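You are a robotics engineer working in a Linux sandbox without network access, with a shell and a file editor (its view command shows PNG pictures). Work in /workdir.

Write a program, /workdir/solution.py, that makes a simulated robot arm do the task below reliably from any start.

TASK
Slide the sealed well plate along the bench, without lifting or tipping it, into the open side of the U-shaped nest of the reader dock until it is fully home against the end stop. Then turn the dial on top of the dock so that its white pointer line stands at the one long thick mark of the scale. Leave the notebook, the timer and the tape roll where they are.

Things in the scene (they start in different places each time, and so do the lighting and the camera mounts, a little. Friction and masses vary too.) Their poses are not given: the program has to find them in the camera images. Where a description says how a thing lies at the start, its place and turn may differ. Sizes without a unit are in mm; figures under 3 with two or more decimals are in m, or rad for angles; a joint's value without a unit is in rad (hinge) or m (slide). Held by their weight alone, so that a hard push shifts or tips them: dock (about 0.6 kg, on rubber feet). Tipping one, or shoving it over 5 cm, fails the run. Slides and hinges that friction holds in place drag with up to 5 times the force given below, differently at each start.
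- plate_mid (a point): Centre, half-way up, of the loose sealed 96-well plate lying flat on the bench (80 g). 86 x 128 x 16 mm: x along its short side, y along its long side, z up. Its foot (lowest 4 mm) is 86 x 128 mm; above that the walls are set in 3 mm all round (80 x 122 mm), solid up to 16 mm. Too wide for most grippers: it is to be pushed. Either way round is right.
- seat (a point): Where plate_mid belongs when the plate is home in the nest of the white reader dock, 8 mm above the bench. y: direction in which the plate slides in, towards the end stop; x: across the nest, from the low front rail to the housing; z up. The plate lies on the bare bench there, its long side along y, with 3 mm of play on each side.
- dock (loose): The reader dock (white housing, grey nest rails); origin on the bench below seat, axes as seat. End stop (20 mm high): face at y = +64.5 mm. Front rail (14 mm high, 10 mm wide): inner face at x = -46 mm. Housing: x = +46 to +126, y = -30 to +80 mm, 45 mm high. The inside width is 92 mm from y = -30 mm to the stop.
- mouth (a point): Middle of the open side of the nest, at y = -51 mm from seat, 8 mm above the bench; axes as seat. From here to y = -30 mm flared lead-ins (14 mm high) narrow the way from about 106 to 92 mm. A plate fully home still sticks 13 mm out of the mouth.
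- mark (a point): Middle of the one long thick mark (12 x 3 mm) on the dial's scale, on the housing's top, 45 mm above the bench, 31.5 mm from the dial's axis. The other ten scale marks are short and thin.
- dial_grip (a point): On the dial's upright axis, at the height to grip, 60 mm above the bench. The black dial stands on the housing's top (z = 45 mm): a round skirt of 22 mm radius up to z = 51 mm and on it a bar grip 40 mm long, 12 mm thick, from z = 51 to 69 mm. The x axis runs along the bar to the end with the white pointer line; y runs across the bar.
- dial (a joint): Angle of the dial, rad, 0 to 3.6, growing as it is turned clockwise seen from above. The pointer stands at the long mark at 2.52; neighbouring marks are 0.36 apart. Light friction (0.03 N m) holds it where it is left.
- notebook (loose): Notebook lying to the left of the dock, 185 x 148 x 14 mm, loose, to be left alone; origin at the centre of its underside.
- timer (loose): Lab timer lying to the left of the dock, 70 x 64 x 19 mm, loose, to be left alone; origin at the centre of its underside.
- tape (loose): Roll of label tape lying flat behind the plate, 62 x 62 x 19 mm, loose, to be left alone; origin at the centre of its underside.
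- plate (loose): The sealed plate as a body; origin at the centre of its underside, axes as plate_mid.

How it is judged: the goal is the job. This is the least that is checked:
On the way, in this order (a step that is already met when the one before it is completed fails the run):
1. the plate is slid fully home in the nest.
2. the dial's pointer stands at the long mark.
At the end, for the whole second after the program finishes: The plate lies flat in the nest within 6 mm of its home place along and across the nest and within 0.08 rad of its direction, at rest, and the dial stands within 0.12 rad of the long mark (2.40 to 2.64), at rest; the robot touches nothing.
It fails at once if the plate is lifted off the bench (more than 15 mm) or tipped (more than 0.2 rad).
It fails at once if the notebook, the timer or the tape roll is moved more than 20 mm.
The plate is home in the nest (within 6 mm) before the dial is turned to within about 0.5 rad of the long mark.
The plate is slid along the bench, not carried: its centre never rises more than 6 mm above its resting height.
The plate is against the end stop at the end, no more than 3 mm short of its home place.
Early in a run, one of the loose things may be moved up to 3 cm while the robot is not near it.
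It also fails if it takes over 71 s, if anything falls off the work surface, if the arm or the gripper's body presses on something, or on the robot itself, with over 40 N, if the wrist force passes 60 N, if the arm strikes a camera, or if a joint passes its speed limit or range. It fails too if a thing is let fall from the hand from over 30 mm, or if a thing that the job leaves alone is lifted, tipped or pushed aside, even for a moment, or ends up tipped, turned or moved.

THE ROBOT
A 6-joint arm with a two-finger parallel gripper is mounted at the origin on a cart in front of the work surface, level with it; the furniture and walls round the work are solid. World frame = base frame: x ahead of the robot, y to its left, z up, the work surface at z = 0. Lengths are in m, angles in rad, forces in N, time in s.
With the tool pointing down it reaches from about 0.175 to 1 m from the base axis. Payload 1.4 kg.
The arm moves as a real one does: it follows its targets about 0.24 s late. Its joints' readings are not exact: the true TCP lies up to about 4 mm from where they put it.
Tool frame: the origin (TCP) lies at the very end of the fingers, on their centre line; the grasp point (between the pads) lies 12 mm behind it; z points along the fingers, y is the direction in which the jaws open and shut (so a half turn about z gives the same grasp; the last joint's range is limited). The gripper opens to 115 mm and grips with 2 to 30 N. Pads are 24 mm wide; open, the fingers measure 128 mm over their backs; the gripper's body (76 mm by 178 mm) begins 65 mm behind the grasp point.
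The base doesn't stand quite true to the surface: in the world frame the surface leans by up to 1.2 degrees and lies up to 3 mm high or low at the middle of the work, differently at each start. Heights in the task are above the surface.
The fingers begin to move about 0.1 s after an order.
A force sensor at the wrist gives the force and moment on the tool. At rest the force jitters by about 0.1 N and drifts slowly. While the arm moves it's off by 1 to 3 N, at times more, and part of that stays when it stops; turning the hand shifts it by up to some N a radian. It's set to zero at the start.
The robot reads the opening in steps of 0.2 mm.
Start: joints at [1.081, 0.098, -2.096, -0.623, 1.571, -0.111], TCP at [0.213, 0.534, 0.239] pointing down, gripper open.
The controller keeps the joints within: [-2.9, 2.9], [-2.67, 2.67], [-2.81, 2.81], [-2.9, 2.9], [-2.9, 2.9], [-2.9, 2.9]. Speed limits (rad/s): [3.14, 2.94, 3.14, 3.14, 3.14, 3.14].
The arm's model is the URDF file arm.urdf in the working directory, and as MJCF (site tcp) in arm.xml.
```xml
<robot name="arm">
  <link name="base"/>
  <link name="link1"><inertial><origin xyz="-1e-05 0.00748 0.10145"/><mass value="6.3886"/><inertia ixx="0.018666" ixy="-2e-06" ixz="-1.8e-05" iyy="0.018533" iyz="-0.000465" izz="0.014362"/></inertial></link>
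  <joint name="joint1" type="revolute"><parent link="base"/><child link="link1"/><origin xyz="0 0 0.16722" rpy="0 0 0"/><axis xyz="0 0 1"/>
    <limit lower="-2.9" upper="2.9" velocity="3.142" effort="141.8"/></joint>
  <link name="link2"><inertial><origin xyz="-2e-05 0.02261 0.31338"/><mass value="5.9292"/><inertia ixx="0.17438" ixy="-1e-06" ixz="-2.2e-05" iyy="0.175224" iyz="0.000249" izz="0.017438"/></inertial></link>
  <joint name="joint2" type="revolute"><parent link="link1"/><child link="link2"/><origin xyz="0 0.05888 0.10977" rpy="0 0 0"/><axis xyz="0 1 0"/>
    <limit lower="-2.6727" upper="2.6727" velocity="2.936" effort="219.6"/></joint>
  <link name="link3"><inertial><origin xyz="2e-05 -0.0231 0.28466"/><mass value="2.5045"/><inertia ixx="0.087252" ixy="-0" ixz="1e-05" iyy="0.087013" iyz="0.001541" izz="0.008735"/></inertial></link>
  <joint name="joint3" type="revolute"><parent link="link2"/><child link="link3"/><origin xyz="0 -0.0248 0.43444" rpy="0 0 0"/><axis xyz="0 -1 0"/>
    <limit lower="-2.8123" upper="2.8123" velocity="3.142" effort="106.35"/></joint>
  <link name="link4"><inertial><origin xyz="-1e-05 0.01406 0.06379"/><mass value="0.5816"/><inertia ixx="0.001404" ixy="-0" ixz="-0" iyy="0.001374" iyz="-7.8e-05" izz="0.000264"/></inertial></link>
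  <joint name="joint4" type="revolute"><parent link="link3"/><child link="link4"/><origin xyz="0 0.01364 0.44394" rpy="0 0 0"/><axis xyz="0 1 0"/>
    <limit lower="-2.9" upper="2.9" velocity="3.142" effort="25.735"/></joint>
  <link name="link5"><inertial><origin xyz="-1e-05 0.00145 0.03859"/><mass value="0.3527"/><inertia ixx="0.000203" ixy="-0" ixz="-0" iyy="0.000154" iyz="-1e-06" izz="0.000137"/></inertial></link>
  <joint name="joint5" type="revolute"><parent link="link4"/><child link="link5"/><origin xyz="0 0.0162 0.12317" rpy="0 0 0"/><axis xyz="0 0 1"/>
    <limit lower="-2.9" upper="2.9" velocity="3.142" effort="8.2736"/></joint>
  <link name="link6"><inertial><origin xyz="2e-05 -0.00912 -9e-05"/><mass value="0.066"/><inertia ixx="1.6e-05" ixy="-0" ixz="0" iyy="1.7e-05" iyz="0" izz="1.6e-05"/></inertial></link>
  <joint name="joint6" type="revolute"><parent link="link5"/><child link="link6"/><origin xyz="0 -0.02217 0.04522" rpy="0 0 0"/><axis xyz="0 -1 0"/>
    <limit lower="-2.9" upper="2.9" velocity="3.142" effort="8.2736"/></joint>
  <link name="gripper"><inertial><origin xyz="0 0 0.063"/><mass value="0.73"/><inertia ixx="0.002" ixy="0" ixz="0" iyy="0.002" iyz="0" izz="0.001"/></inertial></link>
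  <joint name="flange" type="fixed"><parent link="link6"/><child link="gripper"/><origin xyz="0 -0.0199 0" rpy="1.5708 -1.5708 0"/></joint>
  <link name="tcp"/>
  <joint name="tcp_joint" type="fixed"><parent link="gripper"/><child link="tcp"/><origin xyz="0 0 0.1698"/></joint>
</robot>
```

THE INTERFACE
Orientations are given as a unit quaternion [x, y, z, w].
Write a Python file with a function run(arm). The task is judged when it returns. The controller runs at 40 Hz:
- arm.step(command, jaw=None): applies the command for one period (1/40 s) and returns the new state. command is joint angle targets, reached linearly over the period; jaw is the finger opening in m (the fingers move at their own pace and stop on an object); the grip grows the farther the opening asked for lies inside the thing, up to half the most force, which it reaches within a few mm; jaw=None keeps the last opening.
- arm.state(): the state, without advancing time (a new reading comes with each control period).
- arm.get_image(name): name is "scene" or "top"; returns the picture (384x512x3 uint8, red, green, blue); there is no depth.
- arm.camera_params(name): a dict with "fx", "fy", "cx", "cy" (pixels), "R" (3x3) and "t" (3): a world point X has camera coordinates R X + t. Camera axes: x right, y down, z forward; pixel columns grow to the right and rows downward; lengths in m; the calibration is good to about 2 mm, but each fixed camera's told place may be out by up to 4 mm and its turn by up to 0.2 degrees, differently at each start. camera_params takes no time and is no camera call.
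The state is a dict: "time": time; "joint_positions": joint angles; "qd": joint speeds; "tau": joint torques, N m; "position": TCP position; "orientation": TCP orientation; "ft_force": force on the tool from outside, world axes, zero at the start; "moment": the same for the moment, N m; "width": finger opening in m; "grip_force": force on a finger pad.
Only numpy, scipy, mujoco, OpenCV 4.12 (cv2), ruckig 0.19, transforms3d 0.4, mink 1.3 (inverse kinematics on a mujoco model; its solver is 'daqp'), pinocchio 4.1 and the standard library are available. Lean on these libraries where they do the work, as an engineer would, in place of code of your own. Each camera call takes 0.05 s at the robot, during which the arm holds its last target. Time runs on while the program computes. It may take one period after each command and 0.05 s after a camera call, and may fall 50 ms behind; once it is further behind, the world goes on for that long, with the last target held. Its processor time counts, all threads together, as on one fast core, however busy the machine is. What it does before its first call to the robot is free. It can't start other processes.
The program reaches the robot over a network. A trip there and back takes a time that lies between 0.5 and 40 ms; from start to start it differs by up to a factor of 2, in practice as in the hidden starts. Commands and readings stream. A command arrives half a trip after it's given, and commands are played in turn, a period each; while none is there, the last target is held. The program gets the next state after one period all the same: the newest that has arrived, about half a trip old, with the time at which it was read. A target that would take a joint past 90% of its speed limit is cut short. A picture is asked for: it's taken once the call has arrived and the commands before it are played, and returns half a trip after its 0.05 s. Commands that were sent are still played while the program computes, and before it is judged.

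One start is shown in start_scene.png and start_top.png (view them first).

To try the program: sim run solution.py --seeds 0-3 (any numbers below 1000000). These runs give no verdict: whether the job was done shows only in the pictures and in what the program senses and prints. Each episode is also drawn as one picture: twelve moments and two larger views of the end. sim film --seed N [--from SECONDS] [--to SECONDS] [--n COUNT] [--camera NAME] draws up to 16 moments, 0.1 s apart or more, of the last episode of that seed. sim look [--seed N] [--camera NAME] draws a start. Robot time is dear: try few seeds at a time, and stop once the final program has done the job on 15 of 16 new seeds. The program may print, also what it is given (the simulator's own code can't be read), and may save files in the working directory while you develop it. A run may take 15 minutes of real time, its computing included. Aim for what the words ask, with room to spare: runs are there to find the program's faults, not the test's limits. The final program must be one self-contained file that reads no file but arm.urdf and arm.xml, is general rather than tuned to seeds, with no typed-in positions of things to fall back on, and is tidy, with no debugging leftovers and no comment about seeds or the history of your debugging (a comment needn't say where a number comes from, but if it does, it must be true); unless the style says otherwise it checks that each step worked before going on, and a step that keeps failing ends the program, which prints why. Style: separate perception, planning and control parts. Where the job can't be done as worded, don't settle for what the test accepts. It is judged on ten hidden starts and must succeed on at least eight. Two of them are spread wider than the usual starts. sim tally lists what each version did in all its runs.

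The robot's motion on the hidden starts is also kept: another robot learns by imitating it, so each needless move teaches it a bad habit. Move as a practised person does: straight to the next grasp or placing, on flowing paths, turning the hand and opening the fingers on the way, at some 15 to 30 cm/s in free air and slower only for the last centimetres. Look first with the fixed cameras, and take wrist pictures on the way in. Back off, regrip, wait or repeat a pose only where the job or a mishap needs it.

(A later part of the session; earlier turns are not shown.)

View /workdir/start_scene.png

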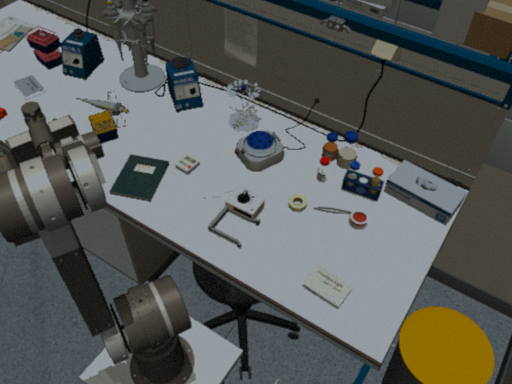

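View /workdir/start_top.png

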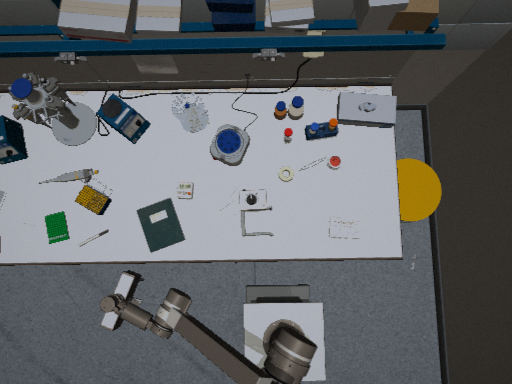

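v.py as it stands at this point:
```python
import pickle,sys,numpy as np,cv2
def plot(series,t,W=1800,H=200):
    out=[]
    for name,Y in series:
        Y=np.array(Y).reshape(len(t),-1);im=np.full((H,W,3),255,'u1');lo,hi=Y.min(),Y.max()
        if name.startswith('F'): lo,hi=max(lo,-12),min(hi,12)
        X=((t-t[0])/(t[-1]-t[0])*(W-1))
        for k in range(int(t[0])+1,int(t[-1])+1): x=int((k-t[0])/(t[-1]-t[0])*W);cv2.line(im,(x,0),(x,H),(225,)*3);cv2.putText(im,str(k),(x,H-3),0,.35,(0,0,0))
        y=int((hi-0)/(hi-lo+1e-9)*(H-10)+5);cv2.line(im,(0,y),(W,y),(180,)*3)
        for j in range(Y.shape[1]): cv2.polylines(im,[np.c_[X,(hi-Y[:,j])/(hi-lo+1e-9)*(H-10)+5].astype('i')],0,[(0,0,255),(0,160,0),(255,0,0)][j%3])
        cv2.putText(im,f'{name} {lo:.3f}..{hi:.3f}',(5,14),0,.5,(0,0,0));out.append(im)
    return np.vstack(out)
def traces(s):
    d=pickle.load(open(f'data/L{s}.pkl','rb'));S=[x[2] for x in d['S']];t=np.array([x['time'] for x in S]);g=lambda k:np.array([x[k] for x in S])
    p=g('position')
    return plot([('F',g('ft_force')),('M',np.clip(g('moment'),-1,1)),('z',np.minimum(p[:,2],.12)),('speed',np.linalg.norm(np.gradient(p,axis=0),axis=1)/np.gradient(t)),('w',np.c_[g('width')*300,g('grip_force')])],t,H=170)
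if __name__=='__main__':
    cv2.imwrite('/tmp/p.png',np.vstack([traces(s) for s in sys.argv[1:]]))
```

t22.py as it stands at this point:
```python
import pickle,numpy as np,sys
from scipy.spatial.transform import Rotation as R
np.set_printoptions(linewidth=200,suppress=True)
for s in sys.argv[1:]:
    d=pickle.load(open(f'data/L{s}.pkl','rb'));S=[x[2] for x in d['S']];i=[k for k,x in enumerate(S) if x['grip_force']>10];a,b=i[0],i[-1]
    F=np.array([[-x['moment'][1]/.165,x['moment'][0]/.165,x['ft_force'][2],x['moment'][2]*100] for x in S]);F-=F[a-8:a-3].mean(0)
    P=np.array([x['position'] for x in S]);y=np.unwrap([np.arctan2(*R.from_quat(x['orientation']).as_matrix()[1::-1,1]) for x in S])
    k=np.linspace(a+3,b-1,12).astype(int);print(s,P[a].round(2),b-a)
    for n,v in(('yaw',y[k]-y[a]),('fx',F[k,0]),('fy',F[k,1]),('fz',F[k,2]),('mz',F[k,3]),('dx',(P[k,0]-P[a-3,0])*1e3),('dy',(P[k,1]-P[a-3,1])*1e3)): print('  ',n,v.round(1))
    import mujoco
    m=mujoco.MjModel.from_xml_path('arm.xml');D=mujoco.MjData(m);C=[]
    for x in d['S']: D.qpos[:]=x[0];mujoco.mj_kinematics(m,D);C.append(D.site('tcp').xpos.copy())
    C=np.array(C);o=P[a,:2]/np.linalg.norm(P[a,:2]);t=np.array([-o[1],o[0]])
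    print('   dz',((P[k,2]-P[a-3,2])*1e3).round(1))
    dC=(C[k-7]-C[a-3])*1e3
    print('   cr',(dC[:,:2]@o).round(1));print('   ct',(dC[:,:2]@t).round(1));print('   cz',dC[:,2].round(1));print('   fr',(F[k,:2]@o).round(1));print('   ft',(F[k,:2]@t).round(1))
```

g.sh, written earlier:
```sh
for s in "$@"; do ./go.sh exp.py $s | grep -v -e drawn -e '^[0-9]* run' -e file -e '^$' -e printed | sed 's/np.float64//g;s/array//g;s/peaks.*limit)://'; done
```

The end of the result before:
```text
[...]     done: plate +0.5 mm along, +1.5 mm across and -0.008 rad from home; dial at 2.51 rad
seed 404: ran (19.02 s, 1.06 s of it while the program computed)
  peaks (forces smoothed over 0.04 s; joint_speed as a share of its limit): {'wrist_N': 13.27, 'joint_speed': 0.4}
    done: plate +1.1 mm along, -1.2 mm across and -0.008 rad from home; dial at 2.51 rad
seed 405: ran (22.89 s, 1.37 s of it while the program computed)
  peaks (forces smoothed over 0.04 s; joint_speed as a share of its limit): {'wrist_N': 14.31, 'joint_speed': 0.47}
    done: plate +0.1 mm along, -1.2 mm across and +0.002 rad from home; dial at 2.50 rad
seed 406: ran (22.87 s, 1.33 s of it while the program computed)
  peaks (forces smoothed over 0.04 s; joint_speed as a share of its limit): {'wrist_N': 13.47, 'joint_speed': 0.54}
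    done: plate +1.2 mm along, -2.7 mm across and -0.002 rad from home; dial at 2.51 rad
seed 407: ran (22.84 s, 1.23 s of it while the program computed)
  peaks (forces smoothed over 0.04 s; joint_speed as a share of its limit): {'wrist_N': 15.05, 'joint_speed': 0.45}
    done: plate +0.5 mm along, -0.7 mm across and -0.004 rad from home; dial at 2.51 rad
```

```bash
cd /workdir && bash g.sh 400| grep -v -e '^    0 find' ; python sumup.py 400; python v.py 400; python t22.py 400
```

View /tmp/p.png

View /tmp/z.png

```text
seed 400: ran (19.92 s, 1.08 s of it while the program computed)
   {'wrist_N': 18.68, 'joint_speed': 0.47}
    dock [ 0.547  0.182 -0.062] -0.04
    0 plan ([0.051, -0.358, 0.154], [0])
    3.51 find ('scene', 'plate', 0.012, [-6.5, -12.3, 38.5], 0.04)
    3.51 find ('scene', 'plate', 0.04, [-6.6, -17.1, -4.4], 0.92)
    3.51 plan ([0.047, -0.376, 0.149], [0])
    5.25 find_hand [ 2.4 -4.8]
    5.25 find ('top', 'plate', 0.012, [-0.6, 0.3, -13.1], 0.59)
    5.25 find ('top', 'plate', 0.04, [-0.6, 0.2, -11.8], 0.59)
    5.25 find ('top', 'dock', 0.01, [-0.1, -0.2, 1.3], 0.99)
    5.25 update_dock [635.3 206.6]
    8.03 find ('top', 'plate', 0.012, [1.4, 1.8, 26.9], 0.65)
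    8.03 find ('top', 'dock', 0.01, [-0.2, 0.1, -1.5], 0.93)
    8.03 update_dock [635.3 206.6]
    11.43 ease_off (([-2.6, -3.1, -0.2]), ([ 0.0024, -0.0048, -0.0024]))
    11.43 find_hand [-1.8  2.1]
    11.43 find ('top', 'dock', 0.01, [-0.2, -0.2, 1.0], 0.87)
    11.43 update_dock [635.1 206.5]
    18.38 find ('top', 'dock', 0.01, [-0.6, 0.4, -11.2], 0.87)
    18.38 update_dock [634.8 205.9]
    18.38 find ('scene', 'plate', 0.012, [1.2, 0.1, -0.3], 0.82)
    18.38 inspect (([-0.7, -3.1,  9.6]), (-0.066))
    done: plate -3.1 mm along, -0.7 mm across and +0.010 rad from home; dial at 2.50 rad
400 T 18.4 plate [-0.  -0.9 15.7] dial err 0.015 w 11.9 dock in turn [ -0.6   0.6 -12.8] dial drag [-0.2 -0.5] at stop [ 0.1 -0.5  4.1]
400 [0.64 0.21 0.06] 66
   yaw [ 0.  -0.  -0.  -0.  -0.1 -0.2 -0.4 -0.5 -0.6 -0.7 -0.7 -0.7]
   fx [-0.5 -2.8 -5.7 -4.3 -3.2 -2.4 -1.5 -2.1 -2.1 -0.9  2.9  4.1]
   fy [ 0.3 -0.2 -1.  -0.6 -1.  -1.9 -2.5 -3.5 -3.9 -3.8 -2.6 -1.7]
   fz [ 0.5  2.4 12.8 14.8 14.8 16.4 16.  16.5 17.6 16.5  5.   3.1]
   mz [-3.5 -2.   4.3  4.2  5.7  5.8  5.1  4.7  3.5  3.5  4.6  2.7]
   dx [ 0.   0.1  0.3  0.2  0.2  0.1  0.  -0.  -0.1 -0.2 -0.3 -0.4]
   dy [ 0.2  0.2  0.2  0.2  0.1 -0.1 -0.2 -0.3 -0.4 -0.5 -0.5 -0.5]
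   dz [-0.  -0.  -0.2 -0.2 -0.2 -0.3 -0.3 -0.4 -0.4 -0.4 -0.2 -0.2]
   cr [ 0.   0.  -2.7 -4.2 -4.5 -4.8 -4.9 -5.1 -5.3 -4.9 -1.6 -1.7]
   ct [-0.   0.   0.1  0.1  0.2  0.2  0.2  0.1  0.  -0.1 -0.3 -0.5]
   cz [-0.   0.  -3.5 -5.2 -5.2 -5.2 -5.2 -5.2 -5.2 -4.5 -0.  -0. ]
   fr [-0.4 -2.7 -5.7 -4.3 -3.3 -2.9 -2.2 -3.1 -3.2 -2.   1.9  3.4]
   ft [ 0.5  0.7  0.8  0.7  0.  -1.1 -1.9 -2.7 -3.1 -3.4 -3.4 -2.9]
```

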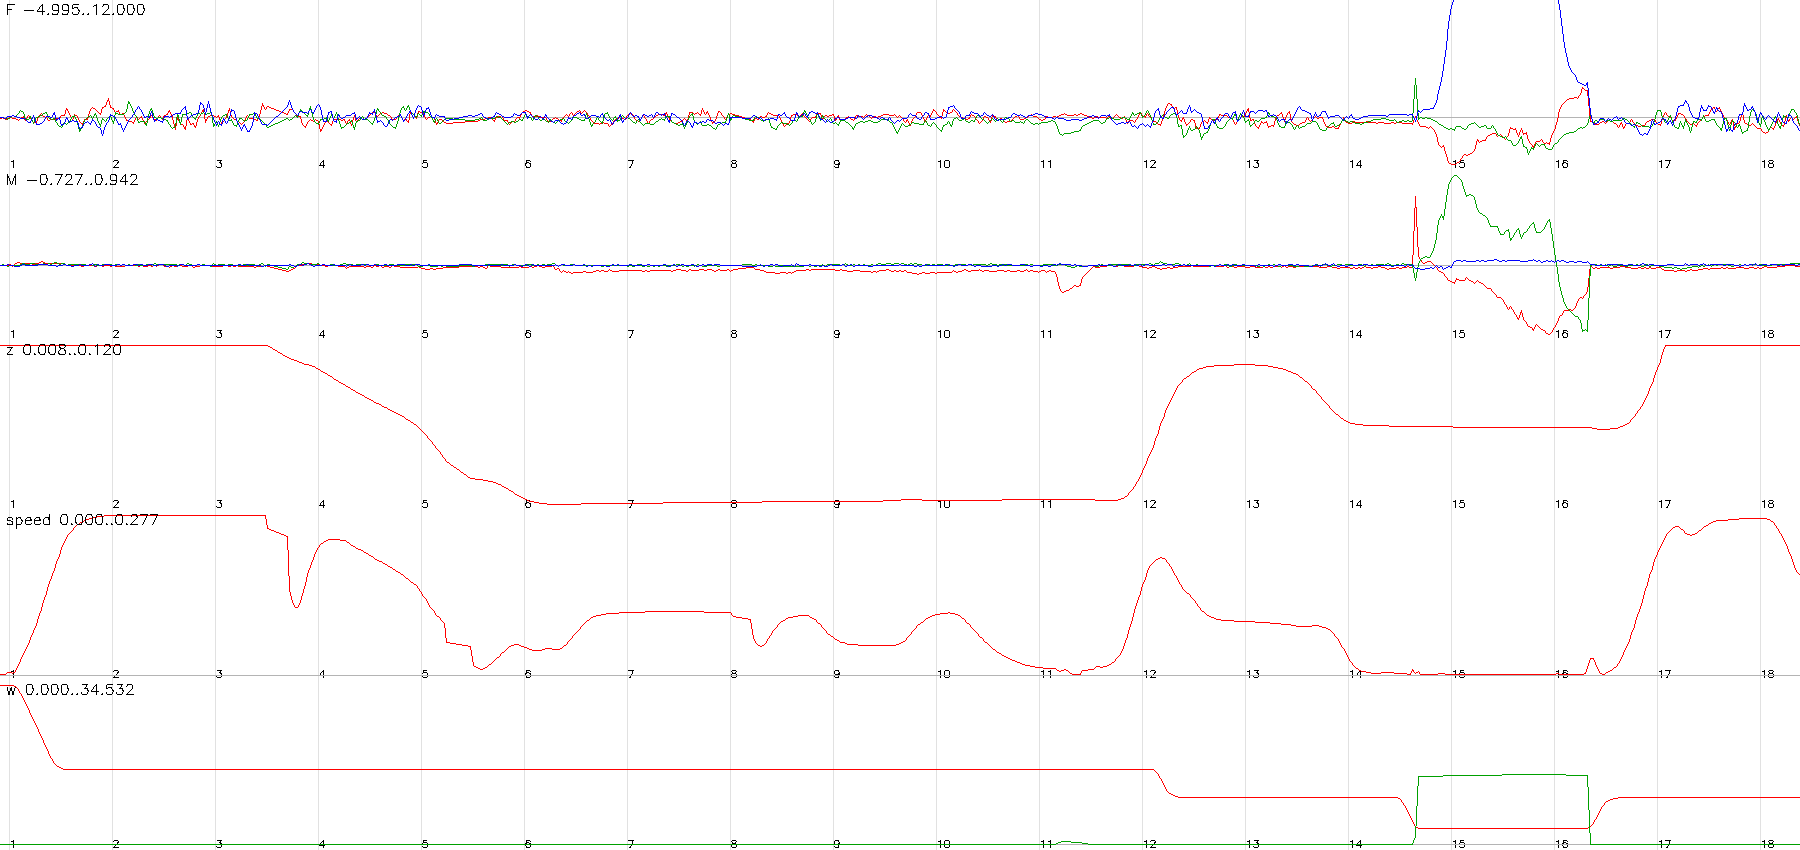

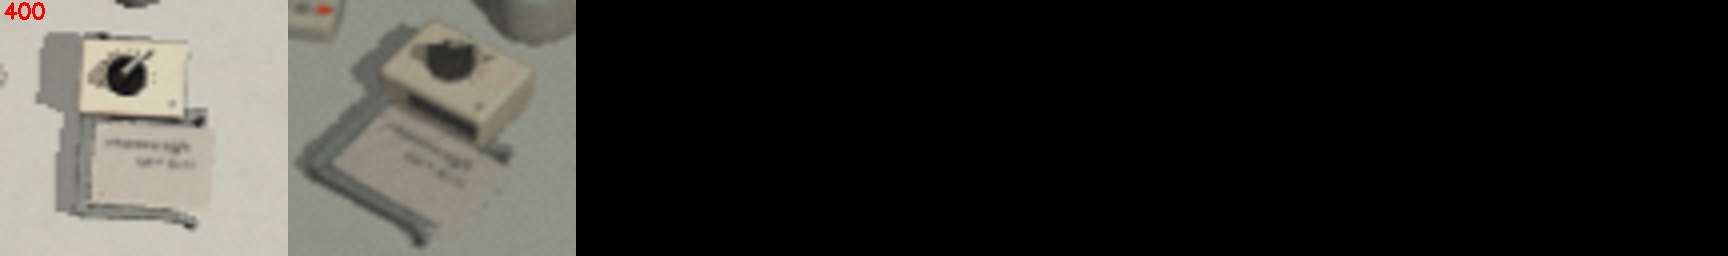

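```bash
cd /workdir && md5sum solution.py; sim run solution.py --seeds 408-411 | tee f3.txt| grep -v -e printed -e '^[0-9]* run' -e drawn; sim run solution.py --seeds 412-415 | tee f4.txt| grep -v -e printed -e '^[0-9]* run' -e drawn; python - <<'E'
import re,cv2,numpy as np
F=re.findall(r'seed (\d+) drawn, picture: (\S+)',''.join(open(f'f{i}.txt').read() for i in range(1,5)));R=[]
for s,f in F:
    im=cv2.imread(f);e=cv2.resize(im[675:,:600][165:315,150:400],None,fx=1.8,fy=1.8,interpolation=cv2.INTER_CUBIC);cv2.putText(e,s,(3,20),0,.7,(0,0,255),2);R.append(e)
cv2.imwrite('/tmp/z.png',np.vstack([np.hstack(R[i:i+4]) for i in range(0,16,4)]))
E
```

View /tmp/z.png

```text
38b7bdbb31711023191773b93b471313  solution.py
seed 408: ran (21.02 s, 1.33 s of it while the program computed)
  peaks (forces smoothed over 0.04 s; joint_speed as a share of its limit): {'wrist_N': 13.15, 'joint_speed': 0.43}
    done: plate +1.6 mm along, -1.3 mm across and -0.001 rad from home; dial at 2.51 rad
seed 409: ran (20.17 s, 0.99 s of it while the program computed)
  peaks (forces smoothed over 0.04 s; joint_speed as a share of its limit): {'wrist_N': 14.67, 'joint_speed': 0.44}
    done: plate +0.6 mm along, -0.7 mm across and +0.004 rad from home; dial at 2.51 rad
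seed 410: ran (20.47 s, 1.08 s of it while the program computed)
  peaks (forces smoothed over 0.04 s; joint_speed as a share of its limit): {'wrist_N': 14.81, 'joint_speed': 0.44}
    done: plate -0.7 mm along, +1.0 mm across and -0.001 rad from home; dial at 2.51 rad
seed 411: ran (21.07 s, 1.07 s of it while the program computed)
  peaks (forces smoothed over 0.04 s; joint_speed as a share of its limit): {'wrist_N': 13.57, 'joint_speed': 0.44}
    done: plate +1.7 mm along, -1.0 mm across and +0.004 rad from home; dial at 2.51 rad
seed 412: ran (17.8 s, 0.88 s of it while the program computed)
  peaks (forces smoothed over 0.04 s; joint_speed as a share of its limit): {'wrist_N': 15.13, 'joint_speed': 0.47}
    done: plate -0.3 mm along, -1.6 mm across and -0.001 rad from home; dial at 2.51 rad
seed 413: ran (24.72 s, 1.44 s of it while the program computed)
  peaks (forces smoothed over 0.04 s; joint_speed as a share of its limit): {'wrist_N': 15.43, 'joint_speed': 0.53}
    done: plate -0.2 mm along, -0.4 mm across and -0.008 rad from home; dial at 2.51 rad
seed 414: ran (22.07 s, 1.39 s of it while the program computed)
  peaks (forces smoothed over 0.04 s; joint_speed as a share of its limit): {'wrist_N': 15.12, 'joint_speed': 0.54}
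    done: plate -0.6 mm along, -1.2 mm across and -0.001 rad from home; dial at 2.50 rad
seed 415: ran (20.44 s, 1.26 s of it while the program computed)
  peaks (forces smoothed over 0.04 s; joint_speed as a share of its limit): {'wrist_N': 15.25, 'joint_speed': 0.48}
    done: plate +0.3 mm along, -1.1 mm across and +0.006 rad from home; dial at 2.51 rad
```

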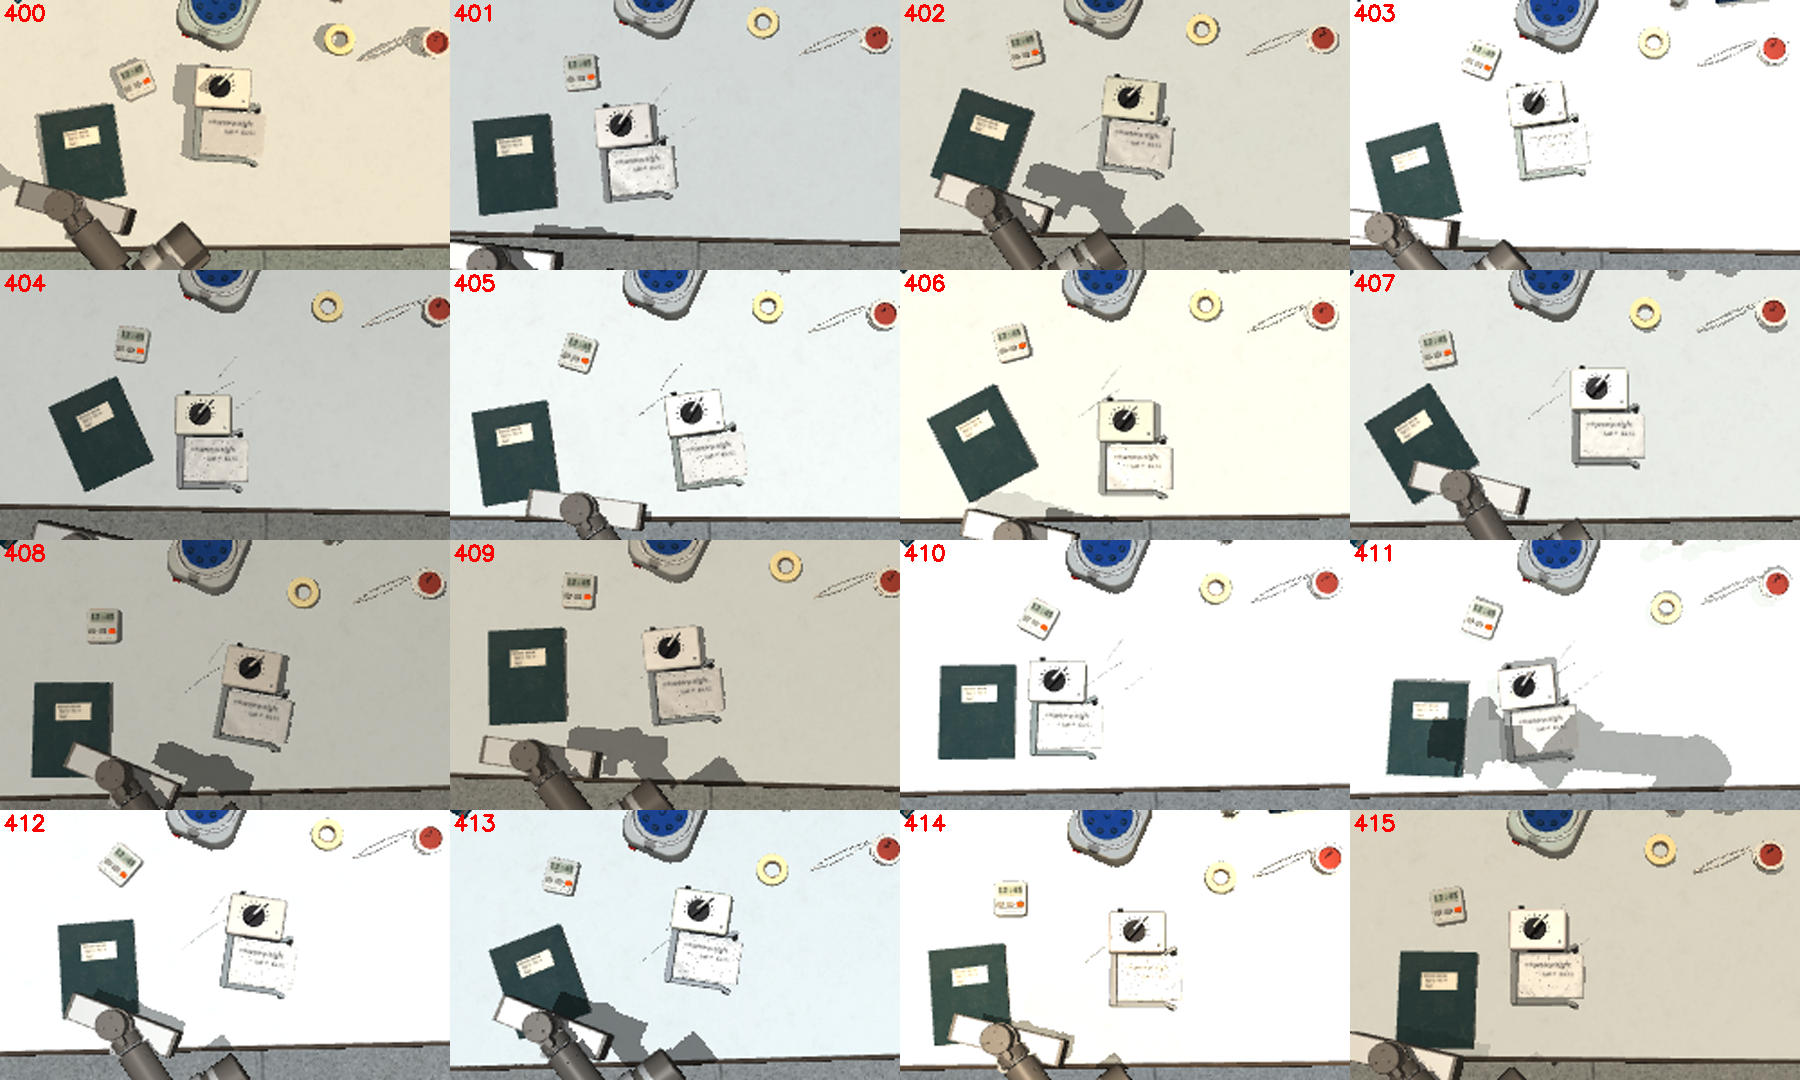

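```bash
cd /workdir && python - <<'E'
import re,cv2,numpy as np
F=re.findall(r'seed (\d+) drawn, picture: (\S+)',''.join(open(f'f{i}.txt').read() for i in range(1,5)));R=[]
for s,f in F:
    im=cv2.imread(f,0);a,b=im[:225,:300],im[450:675,900:1200];e=np.dstack([a,a,b])[70:160,55:205]
    e=cv2.resize(e,None,fx=3,fy=3,interpolation=cv2.INTER_CUBIC);cv2.putText(e,s,(3,20),0,.7,(0,255,0),2);R.append(e)
cv2.imwrite('/tmp/z.png',np.vstack([np.hstack(R[i:i+4]) for i in range(0,16,4)]))
E
sim tally | tail -12; python -m pyflakes solution.py; grep -n -i -e seed -e debug -e 'open(' -e pickle solution.py; grep -n '#' solution.py | grep -v -- '-----'
```

View /tmp/z.png

```text
version 12, exp.py: 4 runs, on seeds 14,25,52,56; peak wrist force 18 N, highest fall 0 mm, largest shift of a thing to be left alone 0 mm
version 13, exp.py: 3 runs, on seeds 25,46,57; peak wrist force 14 N, highest fall 0 mm, largest shift of a thing to be left alone 0 mm
version 14, exp.py: 3 runs, on seeds 11,15,46; peak wrist force 15 N, highest fall 0 mm, largest shift of a thing to be left alone 0 mm
version 15, solution.py: 4 runs, on seeds 100-103; peak wrist force 19 N, highest fall 0 mm, largest shift of a thing to be left alone 0 mm
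version 16, exp.py: 1 runs, on seeds 101; peak wrist force 19 N, highest fall 0 mm, largest shift of a thing to be left alone 0 mm
version 17, exp.py: 2 runs, on seeds 14,101; peak wrist force 15 N, highest fall 0 mm, largest shift of a thing to be left alone 0 mm
version 18, solution.py: 4 runs, on seeds 104-107; peak wrist force 17 N, highest fall 0 mm, largest shift of a thing to be left alone 0 mm
version 19, exp.py: 1 runs, on seeds 106; peak wrist force 1 N, highest fall 0 mm, largest shift of a thing to be left alone 0 mm
version 20, solution.py: 5 runs, on seeds 106,300-303; peak wrist force 19 N, highest fall 0 mm, largest shift of a thing to be left alone 0 mm
version 21, exp.py: 1 runs, on seeds 106; peak wrist force 13 N, highest fall 0 mm, largest shift of a thing to be left alone 0 mm
version 22, solution.py as it stands: 16 runs, on seeds 400-415; peak wrist force 19 N, highest fall 0 mm, largest shift of a thing to be left alone 0 mm
version 23, exp.py: 1 runs, on seeds 400; peak wrist force 19 N, highest fall 0 mm, largest shift of a thing to be left alone 0 mm
96:# Dock parts in the dock's frame: from the task text, the rest measured.
105:BAR_MIDDLE = np.array([0.0887, 0.030])     # what the bar is seen, and felt, to turn about
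106:MARK_BEARING = -0.72            # direction of the long mark from the dial's axis
109:PLATE_FOOT = np.array([0.043, 0.064])   # half sizes
111:WRITING = np.array([                    # the pen strokes on the plate's seal, from end to end
193:# A model is a list of layers (corner points, paint name), drawn back to front as convex patches.
242:    BLUR = 0.62         # pixels
243:    SHADE = 0.47        # light left in a shadow, as the oblique camera sees it
667:FINGER_FRICTION = 0.5           # a cautious guess for fingertip on plate
668:SAFE_GRIP_USE = 0.6             # share of the friction cone and of the finger span a plan may use
669:ENTRY_Y = MOUTH_Y - PLATE_FOOT[1] - 0.008   # from here on the plate runs straight along the nest
670:ENTRY_X = -0.0035               # a rubber foot of the dock juts into the lead-in on the housing's side
672:NEAREST_REACH = 0.34            # nearer to the base, low over the bench, the elbow runs out of range
673:STOP_ZONE = 0.005               # the plate may meet the end stop this far from where it is expected
674:SET_DOWN_GAP = 0.014            # between fingers and plate wall when the hand comes down
921:    SENSOR_HEIGHT = 0.165       # of the force sensor above what the fingertips touch
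922:    COMPLIANCE = 0.00105        # m/N at 1 m reach: how much the hand gives upwards when it presses down
923:    DROOP = 0.0024              # the fingertips hang about this much lower than the joints say
924:    PICTURE_AGE = 0.05          # of a picture, compared with the state that follows it
932:        self.offset = np.array([0, 0, -self.DROOP])     # true position less the one the joints give
1024:        sag = -press * self.COMPLIANCE * np.r_[0.53 * poses[0, :2], reach ** 2, 0]  # it gives outwards too
1038:BLOCKED_FORCE = 1.25            # N; more than the plate's friction, less than it takes to slide the dock
1039:DIAL_PRESS = 11.0               # N; holds the light dock still against the dial's friction
1040:GRIP_LEAD = 0.05                # rad; if the closing jaws twist the dock, then towards the plate
1059:        self.touching = None        # the push whose wall the fingers are on
1060:        self.slip = 0.0             # how far the plate lies to the right of the middle of the fingers
1269:        # The touch tells the hand's place along the nest more finely than the picture does.
```

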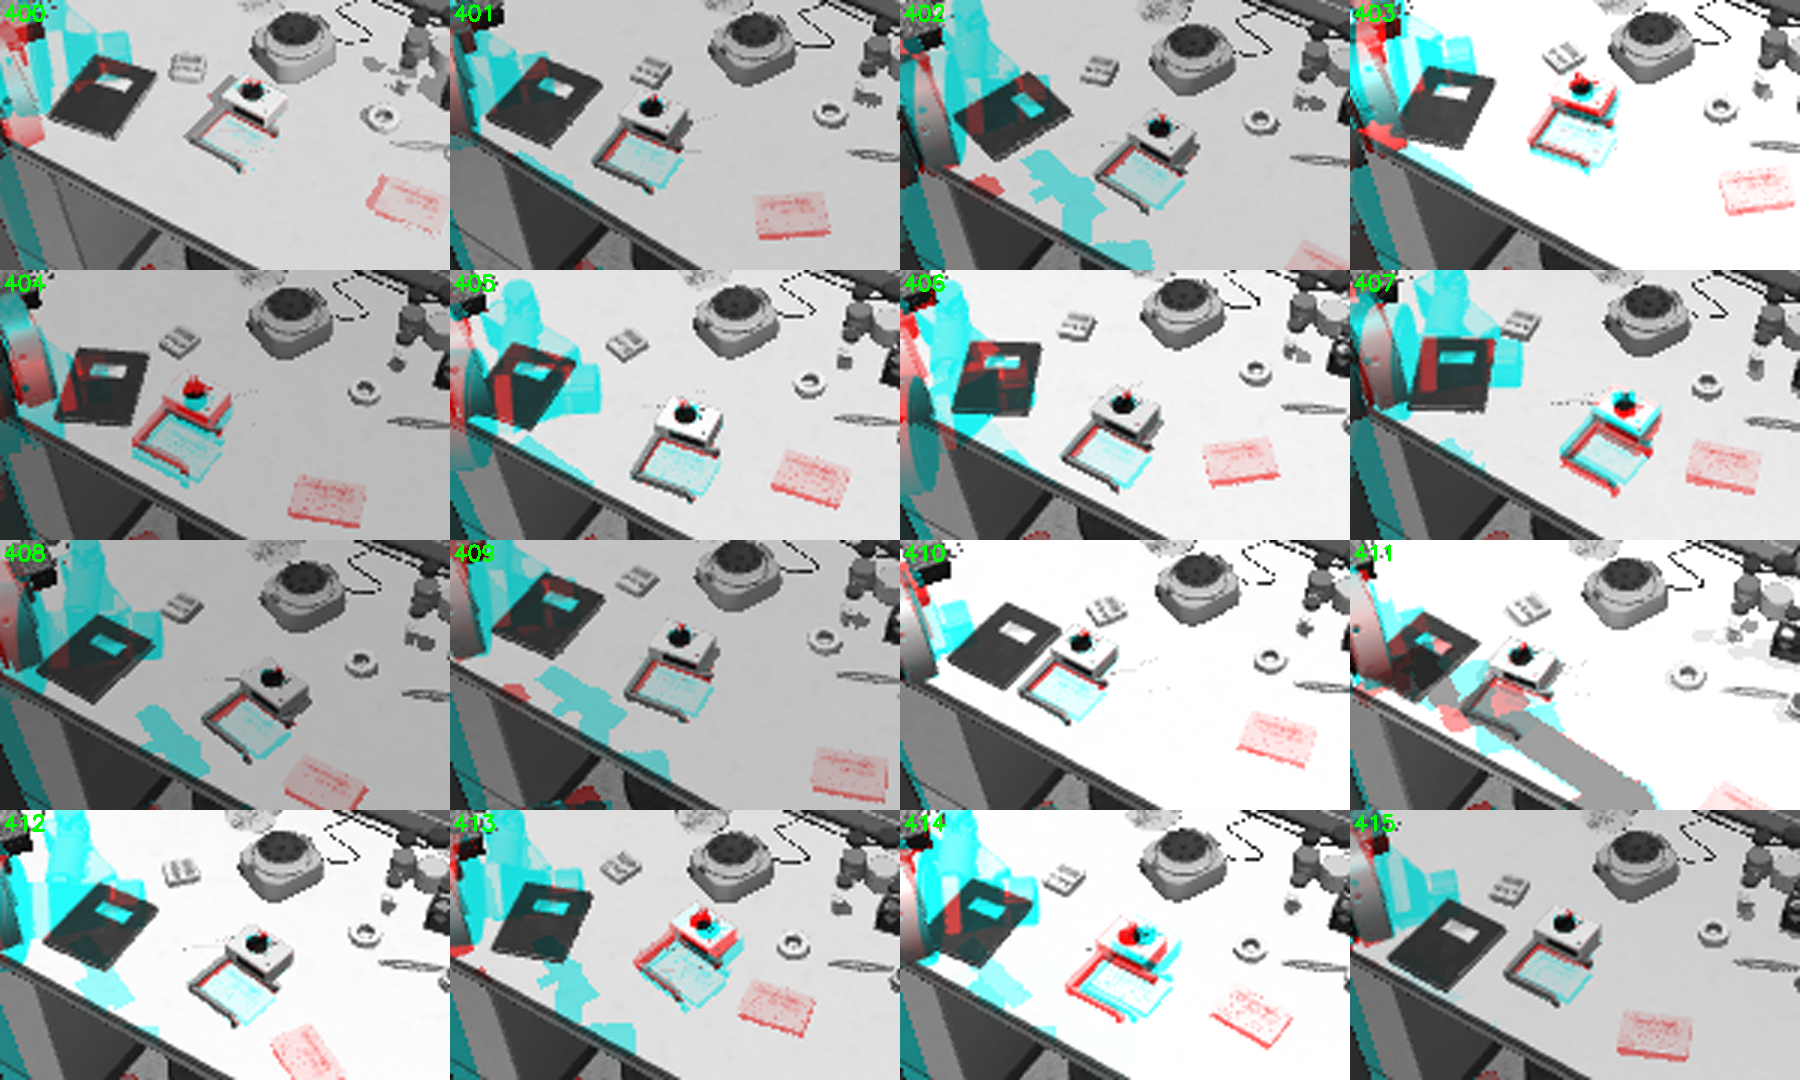

